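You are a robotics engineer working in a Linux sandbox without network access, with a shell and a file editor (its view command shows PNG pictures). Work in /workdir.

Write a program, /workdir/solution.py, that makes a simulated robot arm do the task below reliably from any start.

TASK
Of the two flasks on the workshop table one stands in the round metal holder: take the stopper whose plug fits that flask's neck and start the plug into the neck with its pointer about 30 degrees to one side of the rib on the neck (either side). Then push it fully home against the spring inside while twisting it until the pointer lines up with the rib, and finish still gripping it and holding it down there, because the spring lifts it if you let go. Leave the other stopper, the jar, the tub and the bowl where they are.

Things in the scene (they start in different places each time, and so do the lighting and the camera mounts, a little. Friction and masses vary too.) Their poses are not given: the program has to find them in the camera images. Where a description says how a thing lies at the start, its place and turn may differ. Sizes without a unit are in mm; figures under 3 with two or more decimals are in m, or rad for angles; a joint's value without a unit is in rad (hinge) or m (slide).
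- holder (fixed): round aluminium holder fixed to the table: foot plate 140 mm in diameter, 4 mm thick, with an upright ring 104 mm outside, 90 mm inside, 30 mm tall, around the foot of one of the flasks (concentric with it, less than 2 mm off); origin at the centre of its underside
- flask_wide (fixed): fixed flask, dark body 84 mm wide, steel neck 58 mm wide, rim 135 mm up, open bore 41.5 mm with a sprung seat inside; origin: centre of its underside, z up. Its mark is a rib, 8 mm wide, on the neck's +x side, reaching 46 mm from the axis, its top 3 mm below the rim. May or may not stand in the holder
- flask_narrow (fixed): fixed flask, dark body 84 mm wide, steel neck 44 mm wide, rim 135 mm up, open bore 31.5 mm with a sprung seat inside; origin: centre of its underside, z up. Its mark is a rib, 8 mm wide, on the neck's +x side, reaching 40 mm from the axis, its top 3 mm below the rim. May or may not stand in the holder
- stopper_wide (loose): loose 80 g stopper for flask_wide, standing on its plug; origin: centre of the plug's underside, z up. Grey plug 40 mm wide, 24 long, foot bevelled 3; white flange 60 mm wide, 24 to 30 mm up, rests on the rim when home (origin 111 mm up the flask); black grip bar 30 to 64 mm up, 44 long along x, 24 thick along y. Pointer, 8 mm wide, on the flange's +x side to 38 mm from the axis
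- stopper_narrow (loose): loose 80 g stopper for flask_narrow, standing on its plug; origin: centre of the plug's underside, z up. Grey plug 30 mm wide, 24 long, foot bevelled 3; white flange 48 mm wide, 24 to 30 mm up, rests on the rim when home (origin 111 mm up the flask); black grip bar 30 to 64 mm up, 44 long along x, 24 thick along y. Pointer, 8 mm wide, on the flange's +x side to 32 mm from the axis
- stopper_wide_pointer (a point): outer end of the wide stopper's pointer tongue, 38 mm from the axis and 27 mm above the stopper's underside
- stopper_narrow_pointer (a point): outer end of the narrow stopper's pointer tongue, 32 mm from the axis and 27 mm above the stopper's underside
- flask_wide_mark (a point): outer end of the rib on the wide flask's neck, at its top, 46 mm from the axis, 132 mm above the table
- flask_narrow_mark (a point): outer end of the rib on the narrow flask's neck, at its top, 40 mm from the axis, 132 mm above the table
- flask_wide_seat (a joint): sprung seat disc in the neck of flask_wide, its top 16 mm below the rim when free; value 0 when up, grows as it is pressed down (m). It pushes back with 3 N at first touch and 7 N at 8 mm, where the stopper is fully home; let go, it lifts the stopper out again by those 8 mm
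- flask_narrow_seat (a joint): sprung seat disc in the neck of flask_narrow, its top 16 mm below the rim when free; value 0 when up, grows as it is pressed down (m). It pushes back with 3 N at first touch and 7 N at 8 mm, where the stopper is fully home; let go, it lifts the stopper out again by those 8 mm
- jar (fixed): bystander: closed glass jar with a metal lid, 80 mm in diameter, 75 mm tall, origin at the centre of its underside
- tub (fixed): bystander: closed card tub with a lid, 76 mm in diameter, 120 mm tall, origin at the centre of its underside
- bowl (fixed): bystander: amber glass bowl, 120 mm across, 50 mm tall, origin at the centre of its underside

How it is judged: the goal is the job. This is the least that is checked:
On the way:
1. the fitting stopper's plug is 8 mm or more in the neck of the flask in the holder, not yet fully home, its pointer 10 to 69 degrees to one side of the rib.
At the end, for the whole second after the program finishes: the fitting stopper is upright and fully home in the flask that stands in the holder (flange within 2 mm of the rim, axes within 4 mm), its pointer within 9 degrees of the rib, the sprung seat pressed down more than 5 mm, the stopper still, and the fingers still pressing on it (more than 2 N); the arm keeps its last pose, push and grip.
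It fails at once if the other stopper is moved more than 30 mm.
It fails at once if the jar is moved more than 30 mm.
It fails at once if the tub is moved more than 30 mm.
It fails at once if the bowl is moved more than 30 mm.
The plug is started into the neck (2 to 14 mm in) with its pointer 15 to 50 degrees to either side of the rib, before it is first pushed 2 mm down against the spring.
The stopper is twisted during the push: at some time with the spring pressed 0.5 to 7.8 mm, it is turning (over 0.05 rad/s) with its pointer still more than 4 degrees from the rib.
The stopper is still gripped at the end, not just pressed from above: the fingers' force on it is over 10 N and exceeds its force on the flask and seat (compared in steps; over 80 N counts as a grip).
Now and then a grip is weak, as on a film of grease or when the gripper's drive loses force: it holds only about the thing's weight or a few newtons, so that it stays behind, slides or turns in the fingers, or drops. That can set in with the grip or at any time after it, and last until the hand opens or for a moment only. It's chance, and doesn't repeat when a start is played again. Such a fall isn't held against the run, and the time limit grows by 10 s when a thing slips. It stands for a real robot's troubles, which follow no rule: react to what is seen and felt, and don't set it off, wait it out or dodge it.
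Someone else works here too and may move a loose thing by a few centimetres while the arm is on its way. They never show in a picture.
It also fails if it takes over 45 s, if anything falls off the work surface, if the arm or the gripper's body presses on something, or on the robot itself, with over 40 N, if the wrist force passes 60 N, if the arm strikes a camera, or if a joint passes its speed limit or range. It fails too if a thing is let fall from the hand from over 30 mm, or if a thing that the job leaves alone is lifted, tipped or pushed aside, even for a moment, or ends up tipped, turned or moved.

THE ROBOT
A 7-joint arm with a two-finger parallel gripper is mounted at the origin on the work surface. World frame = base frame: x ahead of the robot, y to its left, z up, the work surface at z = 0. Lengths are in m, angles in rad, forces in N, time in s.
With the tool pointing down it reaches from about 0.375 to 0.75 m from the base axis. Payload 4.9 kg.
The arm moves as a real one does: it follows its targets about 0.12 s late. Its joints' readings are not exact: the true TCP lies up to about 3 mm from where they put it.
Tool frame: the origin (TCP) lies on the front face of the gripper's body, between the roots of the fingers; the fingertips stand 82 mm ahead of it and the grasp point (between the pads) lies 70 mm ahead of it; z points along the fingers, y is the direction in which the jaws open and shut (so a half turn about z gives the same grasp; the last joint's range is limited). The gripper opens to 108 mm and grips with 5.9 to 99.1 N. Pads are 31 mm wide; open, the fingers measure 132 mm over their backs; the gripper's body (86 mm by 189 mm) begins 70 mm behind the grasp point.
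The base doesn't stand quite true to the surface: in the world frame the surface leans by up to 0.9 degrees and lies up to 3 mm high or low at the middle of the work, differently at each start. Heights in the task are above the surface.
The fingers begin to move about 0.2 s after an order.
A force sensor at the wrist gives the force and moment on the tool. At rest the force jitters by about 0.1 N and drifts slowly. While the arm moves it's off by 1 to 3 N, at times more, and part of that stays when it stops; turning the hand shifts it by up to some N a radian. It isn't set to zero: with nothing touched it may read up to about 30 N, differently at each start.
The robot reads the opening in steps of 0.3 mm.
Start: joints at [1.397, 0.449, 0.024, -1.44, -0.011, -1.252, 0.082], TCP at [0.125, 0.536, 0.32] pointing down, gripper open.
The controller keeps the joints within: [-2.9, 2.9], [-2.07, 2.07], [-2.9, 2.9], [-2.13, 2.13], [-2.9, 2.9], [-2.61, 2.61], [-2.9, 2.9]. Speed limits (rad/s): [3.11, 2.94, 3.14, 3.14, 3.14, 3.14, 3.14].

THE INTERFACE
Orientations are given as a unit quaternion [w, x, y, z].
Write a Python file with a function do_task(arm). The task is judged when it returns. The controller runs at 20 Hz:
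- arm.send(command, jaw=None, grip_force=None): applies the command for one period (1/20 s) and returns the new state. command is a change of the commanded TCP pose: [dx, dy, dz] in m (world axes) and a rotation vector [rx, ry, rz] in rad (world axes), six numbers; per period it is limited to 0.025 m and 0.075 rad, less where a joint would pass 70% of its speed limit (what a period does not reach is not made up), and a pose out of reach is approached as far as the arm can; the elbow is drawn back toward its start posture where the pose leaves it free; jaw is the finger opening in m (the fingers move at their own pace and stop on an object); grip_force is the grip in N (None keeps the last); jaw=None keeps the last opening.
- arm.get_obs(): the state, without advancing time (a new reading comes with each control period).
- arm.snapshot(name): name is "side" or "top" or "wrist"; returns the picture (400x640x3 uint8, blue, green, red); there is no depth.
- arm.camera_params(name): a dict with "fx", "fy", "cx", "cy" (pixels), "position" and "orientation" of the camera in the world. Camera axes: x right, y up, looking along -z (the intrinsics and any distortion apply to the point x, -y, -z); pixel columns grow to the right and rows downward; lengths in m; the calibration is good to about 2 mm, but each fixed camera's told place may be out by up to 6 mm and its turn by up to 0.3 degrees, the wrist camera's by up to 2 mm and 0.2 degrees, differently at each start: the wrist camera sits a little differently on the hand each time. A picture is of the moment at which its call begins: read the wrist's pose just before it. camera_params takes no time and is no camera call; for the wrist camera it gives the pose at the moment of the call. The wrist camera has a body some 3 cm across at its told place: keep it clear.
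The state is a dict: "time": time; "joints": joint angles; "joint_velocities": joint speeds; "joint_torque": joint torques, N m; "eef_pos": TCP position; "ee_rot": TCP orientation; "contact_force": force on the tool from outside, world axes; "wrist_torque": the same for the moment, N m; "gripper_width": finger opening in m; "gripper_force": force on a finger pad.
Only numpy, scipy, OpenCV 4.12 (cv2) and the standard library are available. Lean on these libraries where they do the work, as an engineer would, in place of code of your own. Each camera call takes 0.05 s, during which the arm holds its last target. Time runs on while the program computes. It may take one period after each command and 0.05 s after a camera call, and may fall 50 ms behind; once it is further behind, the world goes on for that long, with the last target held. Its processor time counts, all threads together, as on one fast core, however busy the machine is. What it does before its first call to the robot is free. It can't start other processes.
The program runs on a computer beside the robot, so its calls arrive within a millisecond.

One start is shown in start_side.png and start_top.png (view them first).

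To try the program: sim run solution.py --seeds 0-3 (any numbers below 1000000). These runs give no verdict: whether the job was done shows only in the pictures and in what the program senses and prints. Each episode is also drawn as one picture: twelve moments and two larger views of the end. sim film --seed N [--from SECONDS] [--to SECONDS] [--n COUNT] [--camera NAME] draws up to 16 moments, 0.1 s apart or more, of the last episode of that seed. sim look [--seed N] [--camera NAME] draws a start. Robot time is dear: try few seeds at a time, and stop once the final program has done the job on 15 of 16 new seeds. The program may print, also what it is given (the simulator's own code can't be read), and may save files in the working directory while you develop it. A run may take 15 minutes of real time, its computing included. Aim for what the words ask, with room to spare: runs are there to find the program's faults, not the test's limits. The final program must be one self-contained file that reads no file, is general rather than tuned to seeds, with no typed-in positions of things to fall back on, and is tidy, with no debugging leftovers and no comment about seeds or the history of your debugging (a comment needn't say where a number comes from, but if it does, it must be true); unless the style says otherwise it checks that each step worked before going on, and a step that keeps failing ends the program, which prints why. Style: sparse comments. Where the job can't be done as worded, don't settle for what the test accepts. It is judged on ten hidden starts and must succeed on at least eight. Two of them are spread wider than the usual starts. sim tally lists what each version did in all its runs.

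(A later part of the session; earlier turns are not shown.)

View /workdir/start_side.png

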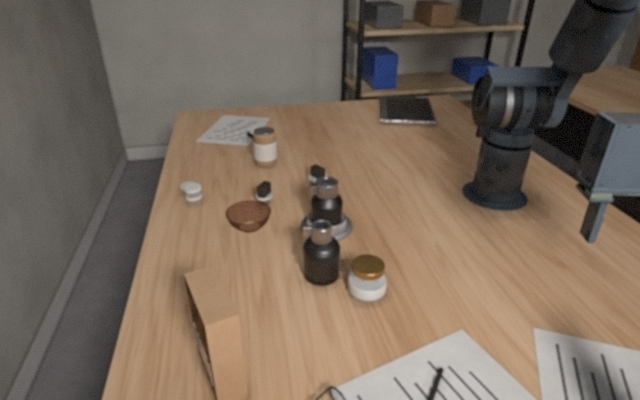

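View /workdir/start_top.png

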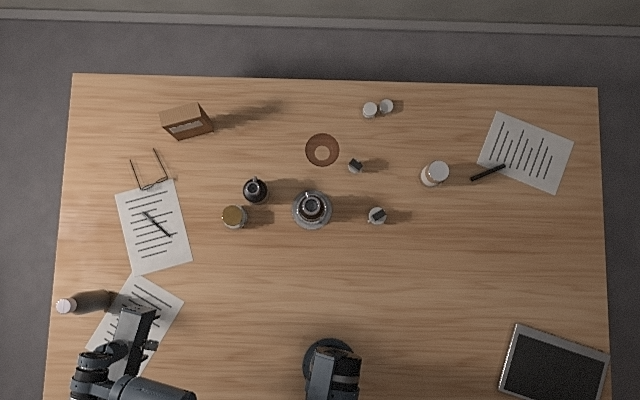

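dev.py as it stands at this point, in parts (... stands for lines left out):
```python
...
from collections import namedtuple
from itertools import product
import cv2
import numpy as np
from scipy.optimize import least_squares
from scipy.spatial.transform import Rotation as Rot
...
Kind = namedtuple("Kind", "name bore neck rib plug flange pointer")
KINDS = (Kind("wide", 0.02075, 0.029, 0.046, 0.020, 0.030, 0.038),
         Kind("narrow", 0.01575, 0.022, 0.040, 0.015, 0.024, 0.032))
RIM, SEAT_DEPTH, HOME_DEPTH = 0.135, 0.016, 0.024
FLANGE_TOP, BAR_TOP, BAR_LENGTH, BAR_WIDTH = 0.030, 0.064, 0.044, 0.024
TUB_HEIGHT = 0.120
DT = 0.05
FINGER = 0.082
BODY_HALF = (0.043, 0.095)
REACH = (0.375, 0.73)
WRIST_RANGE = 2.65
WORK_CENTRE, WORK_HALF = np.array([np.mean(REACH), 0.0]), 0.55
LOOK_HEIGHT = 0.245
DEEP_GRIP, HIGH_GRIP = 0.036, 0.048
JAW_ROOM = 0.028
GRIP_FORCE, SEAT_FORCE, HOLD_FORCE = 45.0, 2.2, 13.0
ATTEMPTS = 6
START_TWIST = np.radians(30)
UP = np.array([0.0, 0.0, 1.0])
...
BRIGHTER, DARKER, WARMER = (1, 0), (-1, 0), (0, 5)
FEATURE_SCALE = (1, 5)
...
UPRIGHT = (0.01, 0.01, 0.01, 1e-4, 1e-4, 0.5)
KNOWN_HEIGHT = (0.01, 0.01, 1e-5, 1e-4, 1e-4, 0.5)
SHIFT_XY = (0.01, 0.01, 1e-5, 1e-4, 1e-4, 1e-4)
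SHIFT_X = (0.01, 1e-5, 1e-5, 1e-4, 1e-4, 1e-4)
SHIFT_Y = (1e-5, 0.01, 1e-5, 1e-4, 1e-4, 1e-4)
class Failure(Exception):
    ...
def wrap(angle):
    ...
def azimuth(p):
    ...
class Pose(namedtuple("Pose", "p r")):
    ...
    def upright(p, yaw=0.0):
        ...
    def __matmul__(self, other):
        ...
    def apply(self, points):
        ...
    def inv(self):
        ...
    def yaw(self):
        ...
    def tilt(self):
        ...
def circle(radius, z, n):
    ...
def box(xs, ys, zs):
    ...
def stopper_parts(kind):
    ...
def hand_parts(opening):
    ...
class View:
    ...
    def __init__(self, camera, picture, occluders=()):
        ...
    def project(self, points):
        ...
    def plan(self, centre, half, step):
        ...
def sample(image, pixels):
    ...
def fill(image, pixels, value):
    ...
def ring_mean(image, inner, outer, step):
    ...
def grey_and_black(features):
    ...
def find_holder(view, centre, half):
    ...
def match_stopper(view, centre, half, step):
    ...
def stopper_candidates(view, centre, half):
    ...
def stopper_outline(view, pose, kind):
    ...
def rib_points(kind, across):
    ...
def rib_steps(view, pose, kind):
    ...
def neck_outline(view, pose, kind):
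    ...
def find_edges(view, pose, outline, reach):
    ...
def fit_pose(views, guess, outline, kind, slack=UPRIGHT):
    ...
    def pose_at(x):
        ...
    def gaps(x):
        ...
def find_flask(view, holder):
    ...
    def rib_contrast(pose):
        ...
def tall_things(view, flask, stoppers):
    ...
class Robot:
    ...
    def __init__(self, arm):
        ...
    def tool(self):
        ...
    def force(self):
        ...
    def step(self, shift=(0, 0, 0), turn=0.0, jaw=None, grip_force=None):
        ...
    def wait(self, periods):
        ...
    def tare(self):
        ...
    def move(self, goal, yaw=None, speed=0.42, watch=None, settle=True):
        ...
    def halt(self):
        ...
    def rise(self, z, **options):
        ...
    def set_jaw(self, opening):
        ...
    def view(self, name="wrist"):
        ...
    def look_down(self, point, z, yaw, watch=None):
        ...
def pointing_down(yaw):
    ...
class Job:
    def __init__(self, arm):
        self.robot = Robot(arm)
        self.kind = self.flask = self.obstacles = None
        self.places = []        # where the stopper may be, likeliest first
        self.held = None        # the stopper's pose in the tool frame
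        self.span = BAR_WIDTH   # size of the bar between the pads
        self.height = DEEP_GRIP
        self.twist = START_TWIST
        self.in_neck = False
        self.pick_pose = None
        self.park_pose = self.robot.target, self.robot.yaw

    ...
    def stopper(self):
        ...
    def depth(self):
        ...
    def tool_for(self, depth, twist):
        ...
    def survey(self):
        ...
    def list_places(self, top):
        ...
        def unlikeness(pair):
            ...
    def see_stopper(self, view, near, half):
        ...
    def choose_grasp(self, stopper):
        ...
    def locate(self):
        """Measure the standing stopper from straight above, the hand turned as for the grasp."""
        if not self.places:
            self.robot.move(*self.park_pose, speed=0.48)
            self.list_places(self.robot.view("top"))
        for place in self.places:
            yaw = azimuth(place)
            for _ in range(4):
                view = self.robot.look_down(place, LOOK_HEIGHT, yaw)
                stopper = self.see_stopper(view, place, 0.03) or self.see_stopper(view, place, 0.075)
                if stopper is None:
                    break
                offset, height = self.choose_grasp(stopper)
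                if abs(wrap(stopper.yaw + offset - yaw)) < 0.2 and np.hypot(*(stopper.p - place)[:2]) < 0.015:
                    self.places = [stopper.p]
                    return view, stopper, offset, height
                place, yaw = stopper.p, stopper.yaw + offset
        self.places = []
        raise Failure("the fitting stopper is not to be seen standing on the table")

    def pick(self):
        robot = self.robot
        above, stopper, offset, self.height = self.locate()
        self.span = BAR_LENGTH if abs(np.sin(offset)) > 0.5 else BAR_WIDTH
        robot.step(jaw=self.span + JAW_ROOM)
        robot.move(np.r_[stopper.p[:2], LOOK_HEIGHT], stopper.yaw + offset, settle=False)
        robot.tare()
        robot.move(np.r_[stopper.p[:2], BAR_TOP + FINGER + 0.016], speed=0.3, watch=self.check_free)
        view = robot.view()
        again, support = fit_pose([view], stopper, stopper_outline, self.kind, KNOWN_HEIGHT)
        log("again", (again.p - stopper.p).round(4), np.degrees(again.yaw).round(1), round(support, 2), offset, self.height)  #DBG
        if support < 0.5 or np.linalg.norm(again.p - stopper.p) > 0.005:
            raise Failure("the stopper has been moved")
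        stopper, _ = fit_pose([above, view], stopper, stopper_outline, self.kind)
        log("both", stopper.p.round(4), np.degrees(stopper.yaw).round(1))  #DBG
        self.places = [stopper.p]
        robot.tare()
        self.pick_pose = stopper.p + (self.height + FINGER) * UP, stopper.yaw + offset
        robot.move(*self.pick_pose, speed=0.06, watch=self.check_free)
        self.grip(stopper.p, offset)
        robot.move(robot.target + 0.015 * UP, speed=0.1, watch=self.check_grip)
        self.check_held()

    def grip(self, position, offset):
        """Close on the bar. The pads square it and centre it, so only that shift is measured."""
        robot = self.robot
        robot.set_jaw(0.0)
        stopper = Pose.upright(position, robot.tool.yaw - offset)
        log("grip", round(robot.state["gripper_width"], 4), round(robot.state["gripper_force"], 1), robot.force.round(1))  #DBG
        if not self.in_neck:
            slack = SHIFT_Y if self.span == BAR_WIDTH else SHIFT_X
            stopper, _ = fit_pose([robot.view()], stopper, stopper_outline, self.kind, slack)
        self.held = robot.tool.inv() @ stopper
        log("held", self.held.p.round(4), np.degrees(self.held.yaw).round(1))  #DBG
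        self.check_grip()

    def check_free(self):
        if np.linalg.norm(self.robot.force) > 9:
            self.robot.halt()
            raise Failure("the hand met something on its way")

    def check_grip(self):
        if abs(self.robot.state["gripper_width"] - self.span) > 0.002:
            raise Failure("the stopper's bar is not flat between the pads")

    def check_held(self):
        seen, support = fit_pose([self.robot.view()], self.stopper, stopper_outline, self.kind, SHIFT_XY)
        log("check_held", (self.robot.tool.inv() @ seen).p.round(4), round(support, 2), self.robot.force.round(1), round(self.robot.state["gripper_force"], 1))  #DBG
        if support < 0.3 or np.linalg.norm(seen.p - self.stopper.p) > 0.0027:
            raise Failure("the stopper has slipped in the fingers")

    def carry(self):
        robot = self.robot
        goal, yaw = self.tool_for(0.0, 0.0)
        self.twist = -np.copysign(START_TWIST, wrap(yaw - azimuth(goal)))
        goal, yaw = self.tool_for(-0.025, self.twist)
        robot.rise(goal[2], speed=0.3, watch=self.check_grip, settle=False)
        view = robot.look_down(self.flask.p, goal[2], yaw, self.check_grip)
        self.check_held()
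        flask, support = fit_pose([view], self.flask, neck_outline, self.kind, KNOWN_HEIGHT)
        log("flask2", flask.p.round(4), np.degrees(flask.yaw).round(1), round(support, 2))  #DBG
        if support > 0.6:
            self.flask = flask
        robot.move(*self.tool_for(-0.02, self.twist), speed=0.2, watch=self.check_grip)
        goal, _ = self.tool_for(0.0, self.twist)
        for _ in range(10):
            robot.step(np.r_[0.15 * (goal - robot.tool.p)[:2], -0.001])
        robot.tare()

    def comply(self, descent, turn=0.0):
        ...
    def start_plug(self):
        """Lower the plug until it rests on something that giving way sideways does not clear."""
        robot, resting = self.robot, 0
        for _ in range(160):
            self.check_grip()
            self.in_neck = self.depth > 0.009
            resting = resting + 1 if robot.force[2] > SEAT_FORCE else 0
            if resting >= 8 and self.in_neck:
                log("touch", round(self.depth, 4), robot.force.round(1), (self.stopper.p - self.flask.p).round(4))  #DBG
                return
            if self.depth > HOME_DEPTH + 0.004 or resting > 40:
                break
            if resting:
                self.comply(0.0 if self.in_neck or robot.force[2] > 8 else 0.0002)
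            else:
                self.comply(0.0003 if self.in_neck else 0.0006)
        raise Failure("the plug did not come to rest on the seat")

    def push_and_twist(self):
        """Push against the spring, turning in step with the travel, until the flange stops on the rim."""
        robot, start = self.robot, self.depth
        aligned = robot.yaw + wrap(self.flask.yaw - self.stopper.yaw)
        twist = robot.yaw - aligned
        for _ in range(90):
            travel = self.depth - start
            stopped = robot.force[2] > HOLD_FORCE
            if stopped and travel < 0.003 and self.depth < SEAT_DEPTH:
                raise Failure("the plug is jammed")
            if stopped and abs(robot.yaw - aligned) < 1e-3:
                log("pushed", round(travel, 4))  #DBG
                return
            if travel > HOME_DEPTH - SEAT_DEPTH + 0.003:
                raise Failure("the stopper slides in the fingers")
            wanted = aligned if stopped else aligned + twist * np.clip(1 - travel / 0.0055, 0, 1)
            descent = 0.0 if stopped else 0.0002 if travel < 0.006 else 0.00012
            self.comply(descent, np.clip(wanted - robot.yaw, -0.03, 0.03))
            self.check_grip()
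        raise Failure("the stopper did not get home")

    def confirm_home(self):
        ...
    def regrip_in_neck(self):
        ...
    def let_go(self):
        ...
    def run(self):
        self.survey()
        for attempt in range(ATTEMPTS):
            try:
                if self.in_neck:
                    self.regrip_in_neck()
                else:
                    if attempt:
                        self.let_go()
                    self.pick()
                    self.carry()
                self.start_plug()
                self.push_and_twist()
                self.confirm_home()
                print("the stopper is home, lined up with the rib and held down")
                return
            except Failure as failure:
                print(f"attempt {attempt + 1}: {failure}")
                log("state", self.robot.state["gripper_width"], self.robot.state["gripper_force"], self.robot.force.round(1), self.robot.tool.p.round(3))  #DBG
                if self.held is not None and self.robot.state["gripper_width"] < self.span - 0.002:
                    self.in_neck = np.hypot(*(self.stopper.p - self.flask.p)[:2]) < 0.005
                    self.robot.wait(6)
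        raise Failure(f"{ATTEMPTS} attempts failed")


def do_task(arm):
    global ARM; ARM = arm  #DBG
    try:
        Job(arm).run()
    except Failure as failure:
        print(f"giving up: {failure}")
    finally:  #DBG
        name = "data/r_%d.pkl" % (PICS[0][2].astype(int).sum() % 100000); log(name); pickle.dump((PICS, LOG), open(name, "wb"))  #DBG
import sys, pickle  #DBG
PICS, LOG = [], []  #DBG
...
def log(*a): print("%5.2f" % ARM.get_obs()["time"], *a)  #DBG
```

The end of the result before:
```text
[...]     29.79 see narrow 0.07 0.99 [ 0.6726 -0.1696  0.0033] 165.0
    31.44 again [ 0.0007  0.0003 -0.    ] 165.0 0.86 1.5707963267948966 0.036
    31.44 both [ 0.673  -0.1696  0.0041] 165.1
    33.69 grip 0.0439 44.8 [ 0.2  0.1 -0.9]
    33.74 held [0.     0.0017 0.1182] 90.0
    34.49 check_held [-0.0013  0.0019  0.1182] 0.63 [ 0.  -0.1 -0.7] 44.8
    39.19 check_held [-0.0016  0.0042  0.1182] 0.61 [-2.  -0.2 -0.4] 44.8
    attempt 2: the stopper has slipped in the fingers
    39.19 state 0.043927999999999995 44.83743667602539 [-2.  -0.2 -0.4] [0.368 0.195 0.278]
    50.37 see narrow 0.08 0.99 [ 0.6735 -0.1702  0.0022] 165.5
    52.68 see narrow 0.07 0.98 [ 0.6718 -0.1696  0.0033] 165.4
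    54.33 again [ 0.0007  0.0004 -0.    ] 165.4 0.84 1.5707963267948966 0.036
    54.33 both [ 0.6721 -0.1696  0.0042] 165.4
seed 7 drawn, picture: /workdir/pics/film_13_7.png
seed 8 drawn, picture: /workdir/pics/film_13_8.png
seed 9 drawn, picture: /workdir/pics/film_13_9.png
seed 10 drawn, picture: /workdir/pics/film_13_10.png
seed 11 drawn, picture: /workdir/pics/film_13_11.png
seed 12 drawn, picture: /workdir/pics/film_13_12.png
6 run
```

```bash
cd /workdir; ls -t data | head -7; cat > t3.py <<'E'
import pickle,sys,cv2,numpy as np,glob,os
cols=[]
for f in sorted(glob.glob('data/r_*'),key=os.path.getmtime)[-int(sys.argv[1]):]:
    P,L=pickle.load(open(f,'rb'))
    ims=[cv2.resize(p[2][150:280,230:360],None,fx=2.5,fy=2.5,interpolation=cv2.INTER_CUBIC) for p in P if p[0] in('grip','check_held','confirm_home')]
    cols.append(np.vstack((ims+[ims[0]*0]*4)[:4]))
    g=[(round(l[1]['time'],2),round(l[1]['gripper_force'],1)) for l in L]
    print(f,[b for a,b in zip(g,g[1:]) if abs(a[1]-b[1])>1])
cv2.imwrite('m.png',np.hstack(cols))
E
python3 t3.py 6; sim film --seed 12 --from 11 --to 17 --n 4 --camera wrist
```

View /workdir/m.png

```text
r_73729.pkl
r_16036.pkl
r_68920.pkl
r_74715.pkl
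r_59599.pkl
r_61576.pkl
r_2383.pkl
data/r_61576.pkl [(11.1, 45.0)]
data/r_59599.pkl [(8.71, 45.0)]
data/r_74715.pkl [(11.11, 45.0)]
data/r_68920.pkl [(9.48, 45.0)]
data/r_16036.pkl [(10.61, 45.0)]
data/r_73729.pkl [(11.8, 44.9), (13.8, 27.2), (13.85, 17.5), (25.8, 0.0), (27.2, 45.0)]
picture: /workdir/pics/part_0_12.png
```

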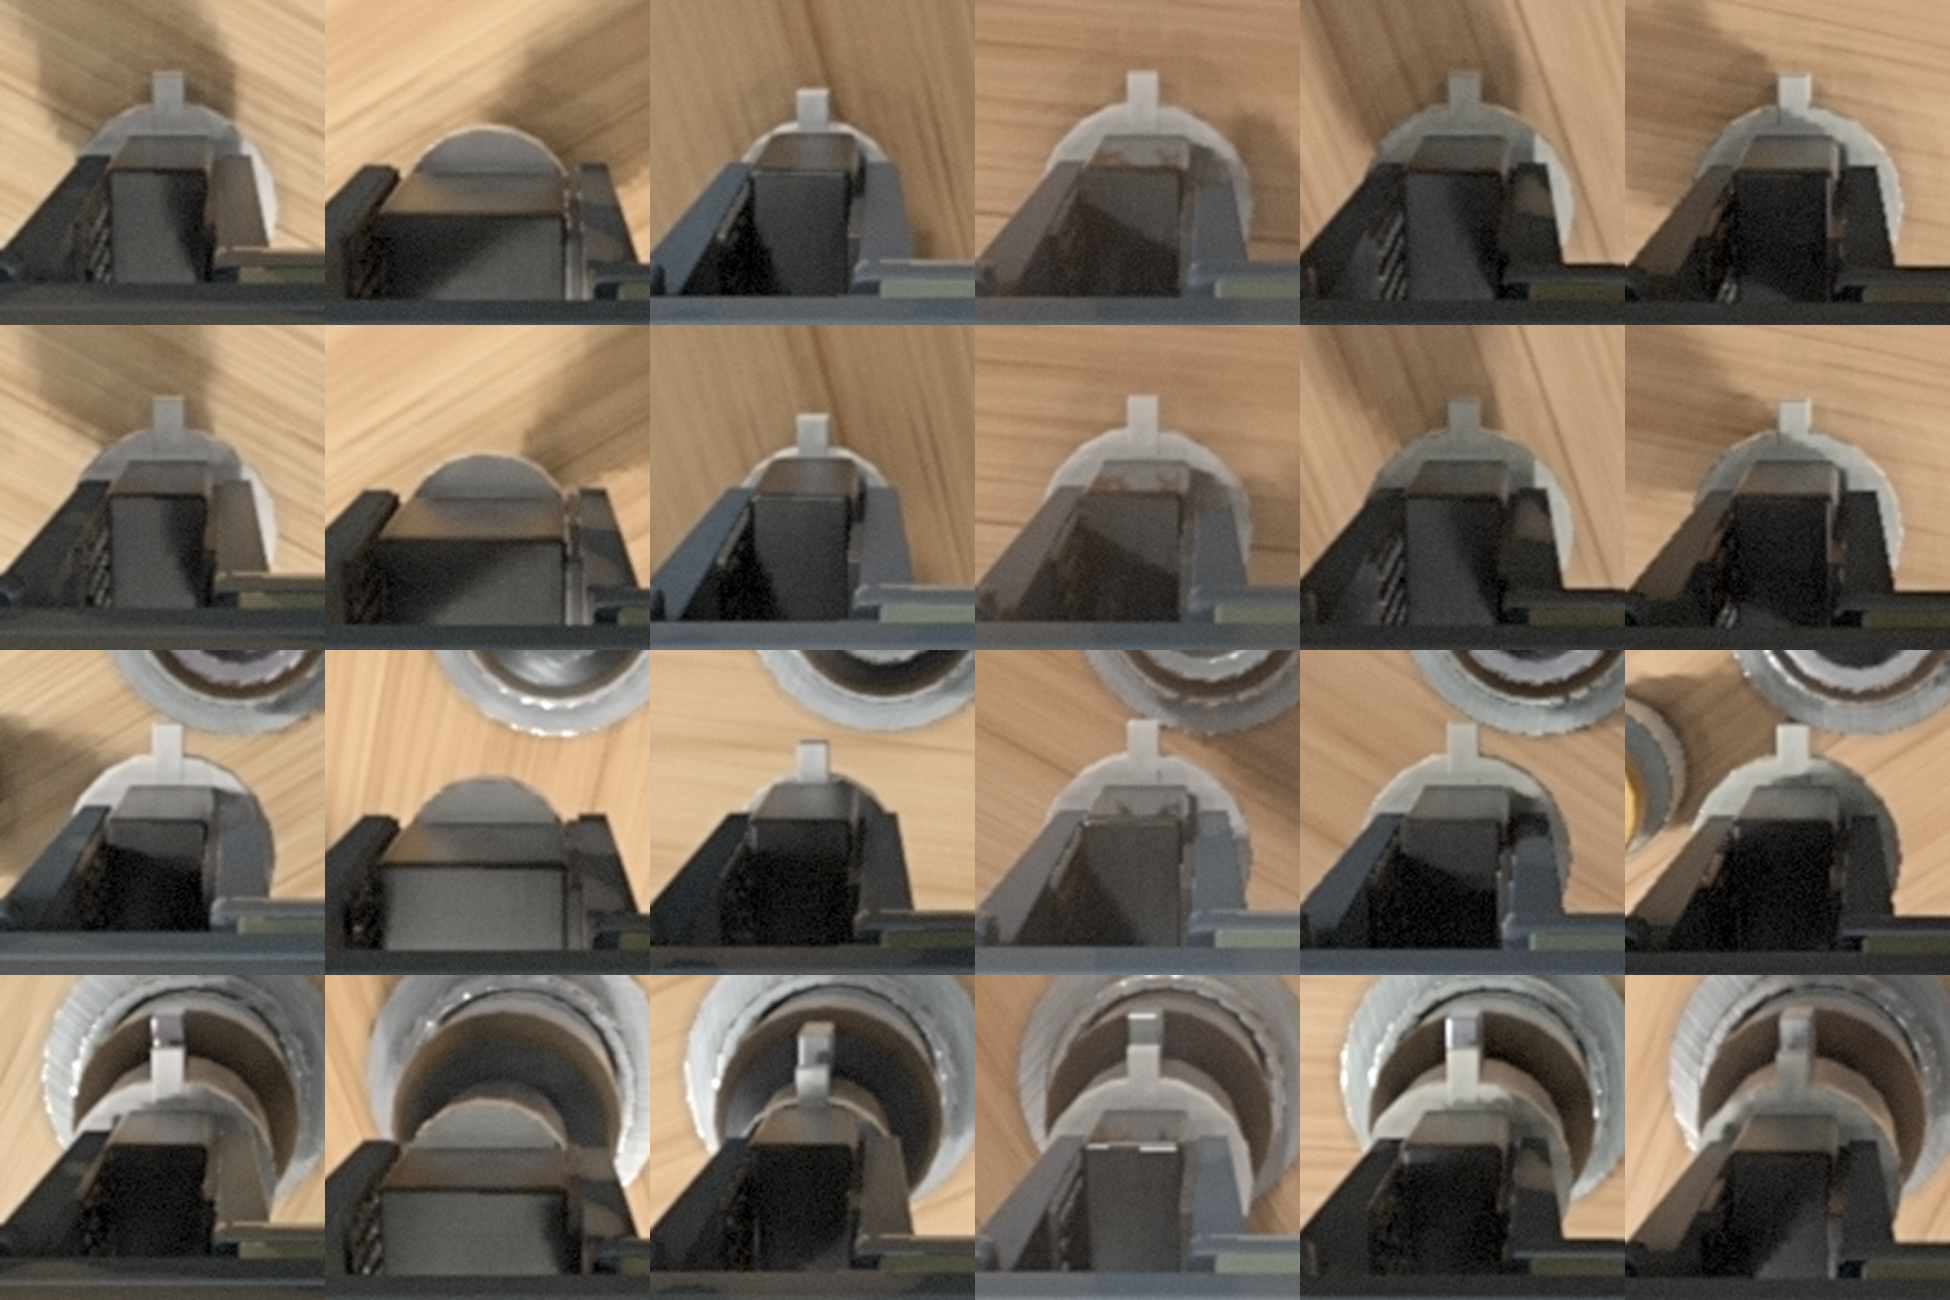

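```bash
cd /workdir; cat > ed.py <<'E'
s=open('dev.py').read()
def rep(a,b):
    global s
    assert s.count(a)==1,a
    s=s.replace(a,b)
def between(a,b,new):
    global s
    i=s.index(a); j=s.index(b,i); s=s[:i]+new+s[j:]
def save(): open('dev.py','w').write(s)
E
python3 - <<'E'
from ed import *
between("        robot.move(robot.target + 0.015 * UP","    def check_free",'''        robot.move(robot.target + 0.015 * UP, speed=0.1, watch=self.check_firm)
        self.check_held()

    def grip(self, position, offset):
        """Close on the bar. The pads square it and centre it, so only that shift is measured."""
        robot = self.robot
        robot.set_jaw(0.0)
        self.held = robot.tool.inv() @ Pose.upright(position, robot.tool.yaw - offset)
        self.check_firm()
        if not self.in_neck:
            view = robot.view()
            self.held.p[1] += np.clip(self.shift_in_hand(view, 1)[0], -0.0025, 0.0025)
            self.first_sight = self.shift_in_hand(view, 0)
        log("held", self.held.p.round(4), np.round(self.first_sight, 4), robot.force.round(1))  #DBG

    def shift_in_hand(self, view, axis):
        """How far the stopper appears shifted along the tool's x (0) or y (1), and the fit's support."""
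        slack = (SHIFT_X, SHIFT_Y)[axis if self.span == BAR_WIDTH else 1 - axis]
        seen, support = fit_pose([view], self.stopper, stopper_outline, self.kind, slack)
        return self.robot.tool.r.inv().apply(seen.p - self.stopper.p)[axis], support

''')
between("    def check_held","    def carry",'''    def check_firm(self):
        self.check_grip()
        if self.robot.state["gripper_force"] < 0.6 * GRIP_FORCE:
            raise Failure("the grip has gone weak")

    def check_held(self):
        shift, support = self.shift_in_hand(self.robot.view(), 0)
        log("check_held", round(shift - self.first_sight[0], 4), round(support, 2), round(self.robot.state["gripper_force"], 1))  #DBG
        if abs(shift - self.first_sight[0]) > 0.0025 or support < 0.35 * self.first_sight[1]:
            raise Failure("the stopper has slipped in the fingers")

''')
rep("speed=0.3, watch=self.check_grip, settle=False)","speed=0.3, watch=self.check_firm, settle=False)")
rep("""        for _ in range(90):
""","""        for _ in range(90):
            self.check_firm()
""")
rep("""-0.03, 0.03))
            self.check_grip()
""","""-0.03, 0.03))
""")
rep("""        self.check_grip()
        if robot.state["gripper_force"] < GRIP_FORCE / 2:
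            raise Failure("the grip has gone weak")
""","        self.check_firm()\n")
rep("            yaw = azimuth(place)\n","            yaw = self.pick_pose[1] if self.pick_pose else azimuth(place)\n")
rep("        self.pick_pose = None\n","        self.pick_pose = self.first_sight = None\n")
rep("                    self.robot.wait(6)\n","                    self.robot.set_jaw(0.0)\n")
rep("; log(name); pickle.dump((PICS, LOG), open(name, \"wb\"))","; print(name); pickle.dump((PICS, LOG), open(name, \"wb\"))")
rep("""                log("state",""","""                pickle.dump((PICS, LOG), open("data/r_%d.pkl" % (PICS[0][2].astype(int).sum() % 100000), "wb")); log("state",""")
save()
E
sim run dev.py --seeds 12-19
```

```text
seed 12: ran (25.81 s, 0.46 s of it while the program computed)
  peaks (forces smoothed over 0.04 s; joint_speed as a share of its limit): {'wrist_N': 15.15, 'joint_speed': 0.41}
  printed:
     2.00 flask [0.1, 0.82] 0.96 0.27 0.09 narrow [ 0.4174  0.2507 -0.0008] 3.7
     2.33 places [(0.07, [0.676, -0.162]), (0.44, [0.514, -0.138]), (1.11, [0.604, 0.465]), (1.12, [0.612, 0.489])]
     4.59 see narrow 0.08 0.99 [ 0.6759 -0.1703  0.0032] 164.7
     6.91 see narrow 0.07 0.97 [ 0.6741 -0.1699  0.0031] 164.6
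     8.56 again [ 0.0009  0.0005 -0.    ] 165.3 0.82 1.5707963267948966 0.036
     8.56 both [ 0.6746 -0.1699  0.0044] 165.0
    10.86 held [0.     0.0016 0.1183] [-0.001   0.5111] [ 0.1 -0.2 -0.1]
    11.61 check_held -0.0001 0.53 44.9
    16.31 check_held -0.0004 0.53 44.9
    16.31 flask2 [ 0.4176  0.2509 -0.0008] 3.7 0.94
    21.21 touch 0.0172 [-1.1 -0.1  3.1] [ 0.0002 -0.0003  0.1178]
    23.46 pushed 0.007
    24.46 home 0.0242 [-1.7 -0.4 14.7] [0.0005 0.0007 0.1108] 44.8 -0.1
    the stopper is home, lined up with the rib and held down
    data/r_19767.pkl
seed 13: ran (22.91 s, 0.41 s of it while the program computed)
  peaks (forces smoothed over 0.04 s; joint_speed as a share of its limit): {'wrist_N': 13.96, 'joint_speed': 0.29}; upsets: ['stopper_wide was moved 32 mm at 3.3 s']
  printed:
     2.60 flask [0.06, 0.67] 0.9 0.29 0.07 narrow [0.5289 0.1119 0.0011] 32.6
     2.88 places [(0.19, [0.618, -0.207]), (0.44, [0.514, -0.132]), (0.96, [0.67, 0.366])]
     4.59 see narrow 0.12 0.99 [ 0.6122 -0.215  -0.0019] 3.7
     5.61 see narrow 0.11 1.0 [ 0.6131 -0.2151 -0.0025] 3.7
     7.26 again [-0.0015  0.0008 -0.    ] 1.9 0.72 0.0 0.036
     7.26 both [ 0.6129 -0.2149 -0.0002] 3.2
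     9.71 held [0.0001 0.0022 0.1178] [-0.001   0.5588] [-0.1  0.  -1. ]
    10.46 check_held 0.0 0.56 45.0
    13.46 check_held -0.0 0.68 45.0
    13.46 flask2 [0.5287 0.1115 0.0011] 32.1 0.95
    18.21 touch 0.0163 [-0.5  0.1  3.2] [-0.0001 -0.      0.1187]
    20.56 pushed 0.0072
    21.56 home 0.0235 [-1.8  0.2 14.7] [0.0011 0.0006 0.1115] 45.0 -0.1
    the stopper is home, lined up with the rib and held down
    data/r_80829.pkl
seed 14: ran (21.79 s, 0.39 s of it while the program computed)
  peaks (forces smoothed over 0.04 s; joint_speed as a share of its limit): {'wrist_N': 12.7, 'joint_speed': 0.37}
  printed:
     2.50 flask [0.47, 0.12] 0.76 0.1 0.06 wide [ 0.5993  0.2243 -0.0016] 44.0
     2.77 places [(-0.09, [0.568, -0.021]), (0.49, [0.468, -0.267]), (0.6, [0.592, 0.408])]
     4.17 see wide 0.06 0.95 [ 0.5697 -0.029   0.0048] 37.5
     5.49 see wide 0.06 0.93 [ 0.5708 -0.0295  0.0045] 36.6
     7.14 again [ 0.0012  0.0006 -0.    ] 37.2 0.66 0.0 0.036
     7.14 both [ 0.5709 -0.0294  0.0028] 36.9
     9.49 held [-0.0001  0.002   0.118 ] [0.0012 0.6061] [-0.1  0.   0.6]
    10.24 check_held 0.0001 0.61 45.0
    12.74 check_held -0.0009 0.55 45.0
    12.74 flask2 [ 0.599   0.2242 -0.0016] 42.8 0.86
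    16.99 touch 0.0133 [-0.7 -0.8  3.9] [ 0.     -0.0003  0.1217]
    19.44 pushed 0.0072
    20.44 home 0.0205 [-1.2  0.3 13.8] [ 0.0009 -0.0001  0.1145] 45.0 -0.1
    the stopper is home, lined up with the rib and held down
    data/r_79808.pkl
seed 15: ran (33.12 s, 0.42 s of it while the program computed)
  peaks (forces smoothed over 0.04 s; joint_speed as a share of its limit): {'wrist_N': 18.12, 'joint_speed': 0.57}
  printed:
     2.20 flask [0.62, 0.15] 0.77 0.25 0.05 wide [ 0.442   0.1946 -0.0018] -42.1
     2.48 places [(0.15, [0.51, -0.24]), (0.61, [0.532, 0.48]), (1.14, [0.612, -0.165])]
     4.55 see wide 0.08 0.95 [ 0.5148 -0.2484 -0.001 ] 112.9
     7.77 see wide 0.09 0.97 [ 0.5136 -0.2506 -0.0015] 113.5
     9.42 again [ 0.0001  0.0017 -0.    ] 113.6 0.64 0.0 0.036
     9.42 both [ 0.5135 -0.2507 -0.006 ] 112.9
    12.02 held [ 0.0001 -0.0022  0.118 ] [0.0004 0.5909] [-0.   0.2  0.5]
    12.77 check_held 0.0006 0.48 45.0
    16.77 check_held 0.0016 0.56 45.0
    16.77 flask2 [ 0.4424  0.1942 -0.0018] -41.4 0.91
    20.62 touch 0.0112 [ 0.  -0.9  3.9] [-0.0004  0.001   0.1238]
    22.47 pushed 0.0063
    23.47 home 0.0175 [-0.7 -0.7 13.8] [0.0003 0.0009 0.1175] 45.0 0.0
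    attempt 1: the stopper is not held firmly on the rim
    23.52 state 0.023697999999999997 45.00471532344818 [-0.7 -0.7 13.8] [0.441 0.194 0.234]
    26.37 held [ 0.0006 -0.0018  0.1179] [0.0004 0.5909] [-0.6 -0.5  0.4]
    28.67 touch 0.0168 [0.6 0.8 3.6] [-0.0007  0.0006  0.1182]
    30.77 pushed 0.0073
    31.77 home 0.0241 [-0.9 -0.7 13.5] [0.0002 0.0001 0.1109] 44.9 0.1
    the stopper is home, lined up with the rib and held down
    data/r_95946.pkl
seed 16: ran (31.06 s, 0.46 s of it while the program computed)
  peaks (forces smoothed over 0.04 s; joint_speed as a share of its limit): {'wrist_N': 14.17, 'joint_speed': 0.42}; upsets: ['stopper_wide was moved 20 mm at 3.1 s']
  printed:
     2.10 flask [0.04, 0.61] 0.96 0.29 0.04 narrow [0.4098 0.2223 0.0029] 19.8
     2.42 places [(0.05, [0.646, -0.204]), (0.57, [0.484, -0.048])]
     4.69 see narrow 0.09 0.94 [ 0.648  -0.1997  0.0038] -114.4
     7.11 see narrow 0.09 0.96 [ 0.6486 -0.1978  0.0036] -114.4
     8.76 again [ 0.0013  0.001  -0.    ] -115.5 0.69 0.0 0.036
     8.76 both [ 0.6488 -0.1978  0.0062] -114.7
    11.01 held [0.     0.0011 0.1183] [-0.0009  0.5   ] [-0.   0.2 -0.5]
    11.76 check_held 0.0001 0.62 44.8
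    16.41 check_held -0.0001 0.53 8.9
    16.41 flask2 [0.4105 0.2217 0.0029] 19.7 0.95
    22.21 touch 0.0228 [0.3 0.7 3.3] [-0.0003 -0.0001  0.1122]
    attempt 1: the grip has gone weak
    22.21 state 0.023986999999999998 8.878839388489723 [0.3 0.7 3.3] [0.409 0.222 0.233]
    24.31 held [-0.      0.0012  0.1187] [-0.0009  0.5   ] [-0.2  0.3  2.9]
    26.76 touch 0.0168 [-0.6  0.1  3.1] [-0.0001 -0.0001  0.1182]
    28.71 pushed 0.0072
    29.71 home 0.024 [-1.  -0.2 13.6] [-0.0007 -0.0001  0.111 ] 45.0 0.1
    the stopper is home, lined up with the rib and held down
    data/r_10803.pkl
seed 17: ran (23.44 s, 0.44 s of it while the program computed)
  peaks (forces smoothed over 0.04 s; joint_speed as a share of its limit): {'wrist_N': 14.56, 'joint_speed': 0.36}
  printed:
     2.75 flask [0.42, 0.14] 0.86 0.31 0.05 wide [0.5935 0.0875 0.0027] 3.3
     3.08 places [(0.15, [0.592, -0.222]), (0.28, [0.664, 0.24]), (1.24, [0.652, -0.15])]
     4.73 see wide 0.05 0.95 [ 0.6006 -0.2355  0.0019] -68.7
     6.24 see wide 0.03 0.94 [ 0.5992 -0.2357  0.0023] -69.0
     7.89 again [ 0.0005 -0.0007 -0.    ] -71.7 0.76 0.0 0.036
     7.89 both [ 0.5994 -0.2358  0.0009] -69.9
    10.29 held [-0.      0.0016  0.118 ] [0.0004 0.5538] [ 0.2 -0.3 -0.4]
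    11.04 check_held -0.0009 0.52 44.9
    14.59 check_held -0.0011 0.5 44.9
    14.59 flask2 [0.5938 0.0878 0.0027] 2.9 0.94
    18.99 touch 0.0147 [ 0.7 -0.1  3.7] [0.     0.     0.1203]
    21.09 pushed 0.0071
    22.09 home 0.0218 [-0.7 -0.6 13.8] [-0.0004 -0.0007  0.1132] 44.9 0.0
    the stopper is home, lined up with the rib and held down
    data/r_6330.pkl
seed 18: ran (23.17 s, 0.42 s of it while the program computed)
  peaks (forces smoothed over 0.04 s; joint_speed as a share of its limit): {'wrist_N': 16.3, 'joint_speed': 0.48}; upsets: ['stopper_wide was moved 35 mm at 3.1 s']
  printed:
     2.45 flask [0.58, 0.16] 0.78 0.2 0.08 wide [ 0.4407  0.0846 -0.0011] -18.2
     2.74 places [(-0.1, [0.468, -0.051]), (0.58, [0.564, 0.231]), (0.68, [0.538, -0.222])]
     3.81 see wide 0.08 0.73 [ 0.4976 -0.0432  0.0067] 97.9
     6.37 see wide 0.06 0.95 [ 0.5004 -0.043   0.0065] 100.8
     8.02 again [0.0005 0.0021 0.    ] 101.7 0.65 0.0 0.036
     8.02 both [ 0.5002 -0.0433  0.0007] 101.3
    10.42 held [0.     0.0024 0.118 ] [0.0014 0.6286] [-0.3  0.1  0.5]
    11.17 check_held 0.0 0.64 45.0
    14.37 check_held -0.0017 0.44 45.0
    14.37 flask2 [ 0.4407  0.0843 -0.0011] -15.4 0.85
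    18.92 touch 0.0152 [0.  0.5 3.2] [-0.0004 -0.0008  0.1198]
    20.82 pushed 0.007
    21.82 home 0.0222 [-0.7 -0.5 13.9] [-0.0019 -0.0007  0.1128] 45.0 0.1
    the stopper is home, lined up with the rib and held down
    data/r_86149.pkl
seed 19: ran (24.13 s, 0.43 s of it while the program computed)
  peaks (forces smoothed over 0.04 s; joint_speed as a share of its limit): {'wrist_N': 14.17, 'joint_speed': 0.39}
  printed:
     2.00 flask [0.39, 0.12] 0.8 0.27 0.07 wide [ 0.4238  0.2582 -0.0026] -22.8
     2.31 places [(-0.02, [0.648, -0.228]), (0.46, [0.646, 0.411]), (0.66, [0.492, -0.12])]
     4.72 see wide 0.06 0.9 [ 0.6444 -0.2374  0.0033] -172.3
     6.48 see wide 0.05 0.91 [ 0.644  -0.2376  0.0034] -172.9
     8.13 again [ 0.0006 -0.001  -0.    ] -171.9 0.64 1.5707963267948966 0.036
     8.13 both [ 0.6442 -0.2377 -0.0014] -172.9
    10.58 held [0.     0.0001 0.118 ] [-0.      0.6129] [ 0.4 -0.  -0.6]
    11.33 check_held -0.0002 0.55 44.9
    15.18 check_held 0.0 0.58 44.9
    15.18 flask2 [ 0.4241  0.258  -0.0026] -22.4 0.83
    19.48 touch 0.0137 [-0.2  0.2  3.5] [-0.0001 -0.0001  0.1213]
    21.78 pushed 0.007
    22.78 home 0.0208 [-1.7 -0.3 14.5] [ 0.0002 -0.0001  0.1142] 44.9 -0.1
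    the stopper is home, lined up with the rib and held down
    data/r_5247.pkl
seed 12 drawn, picture: /workdir/pics/film_21_12.png
seed 13 drawn, picture: /workdir/pics/film_21_13.png
seed 14 drawn, picture: /workdir/pics/film_21_14.png
seed 15 drawn, picture: /workdir/pics/film_21_15.png
seed 16 drawn, picture: /workdir/pics/film_21_16.png
seed 17 drawn, picture: /workdir/pics/film_21_17.png
seed 18 drawn, picture: /workdir/pics/film_21_18.png
seed 19 drawn, picture: /workdir/pics/film_21_19.png
8 run
```

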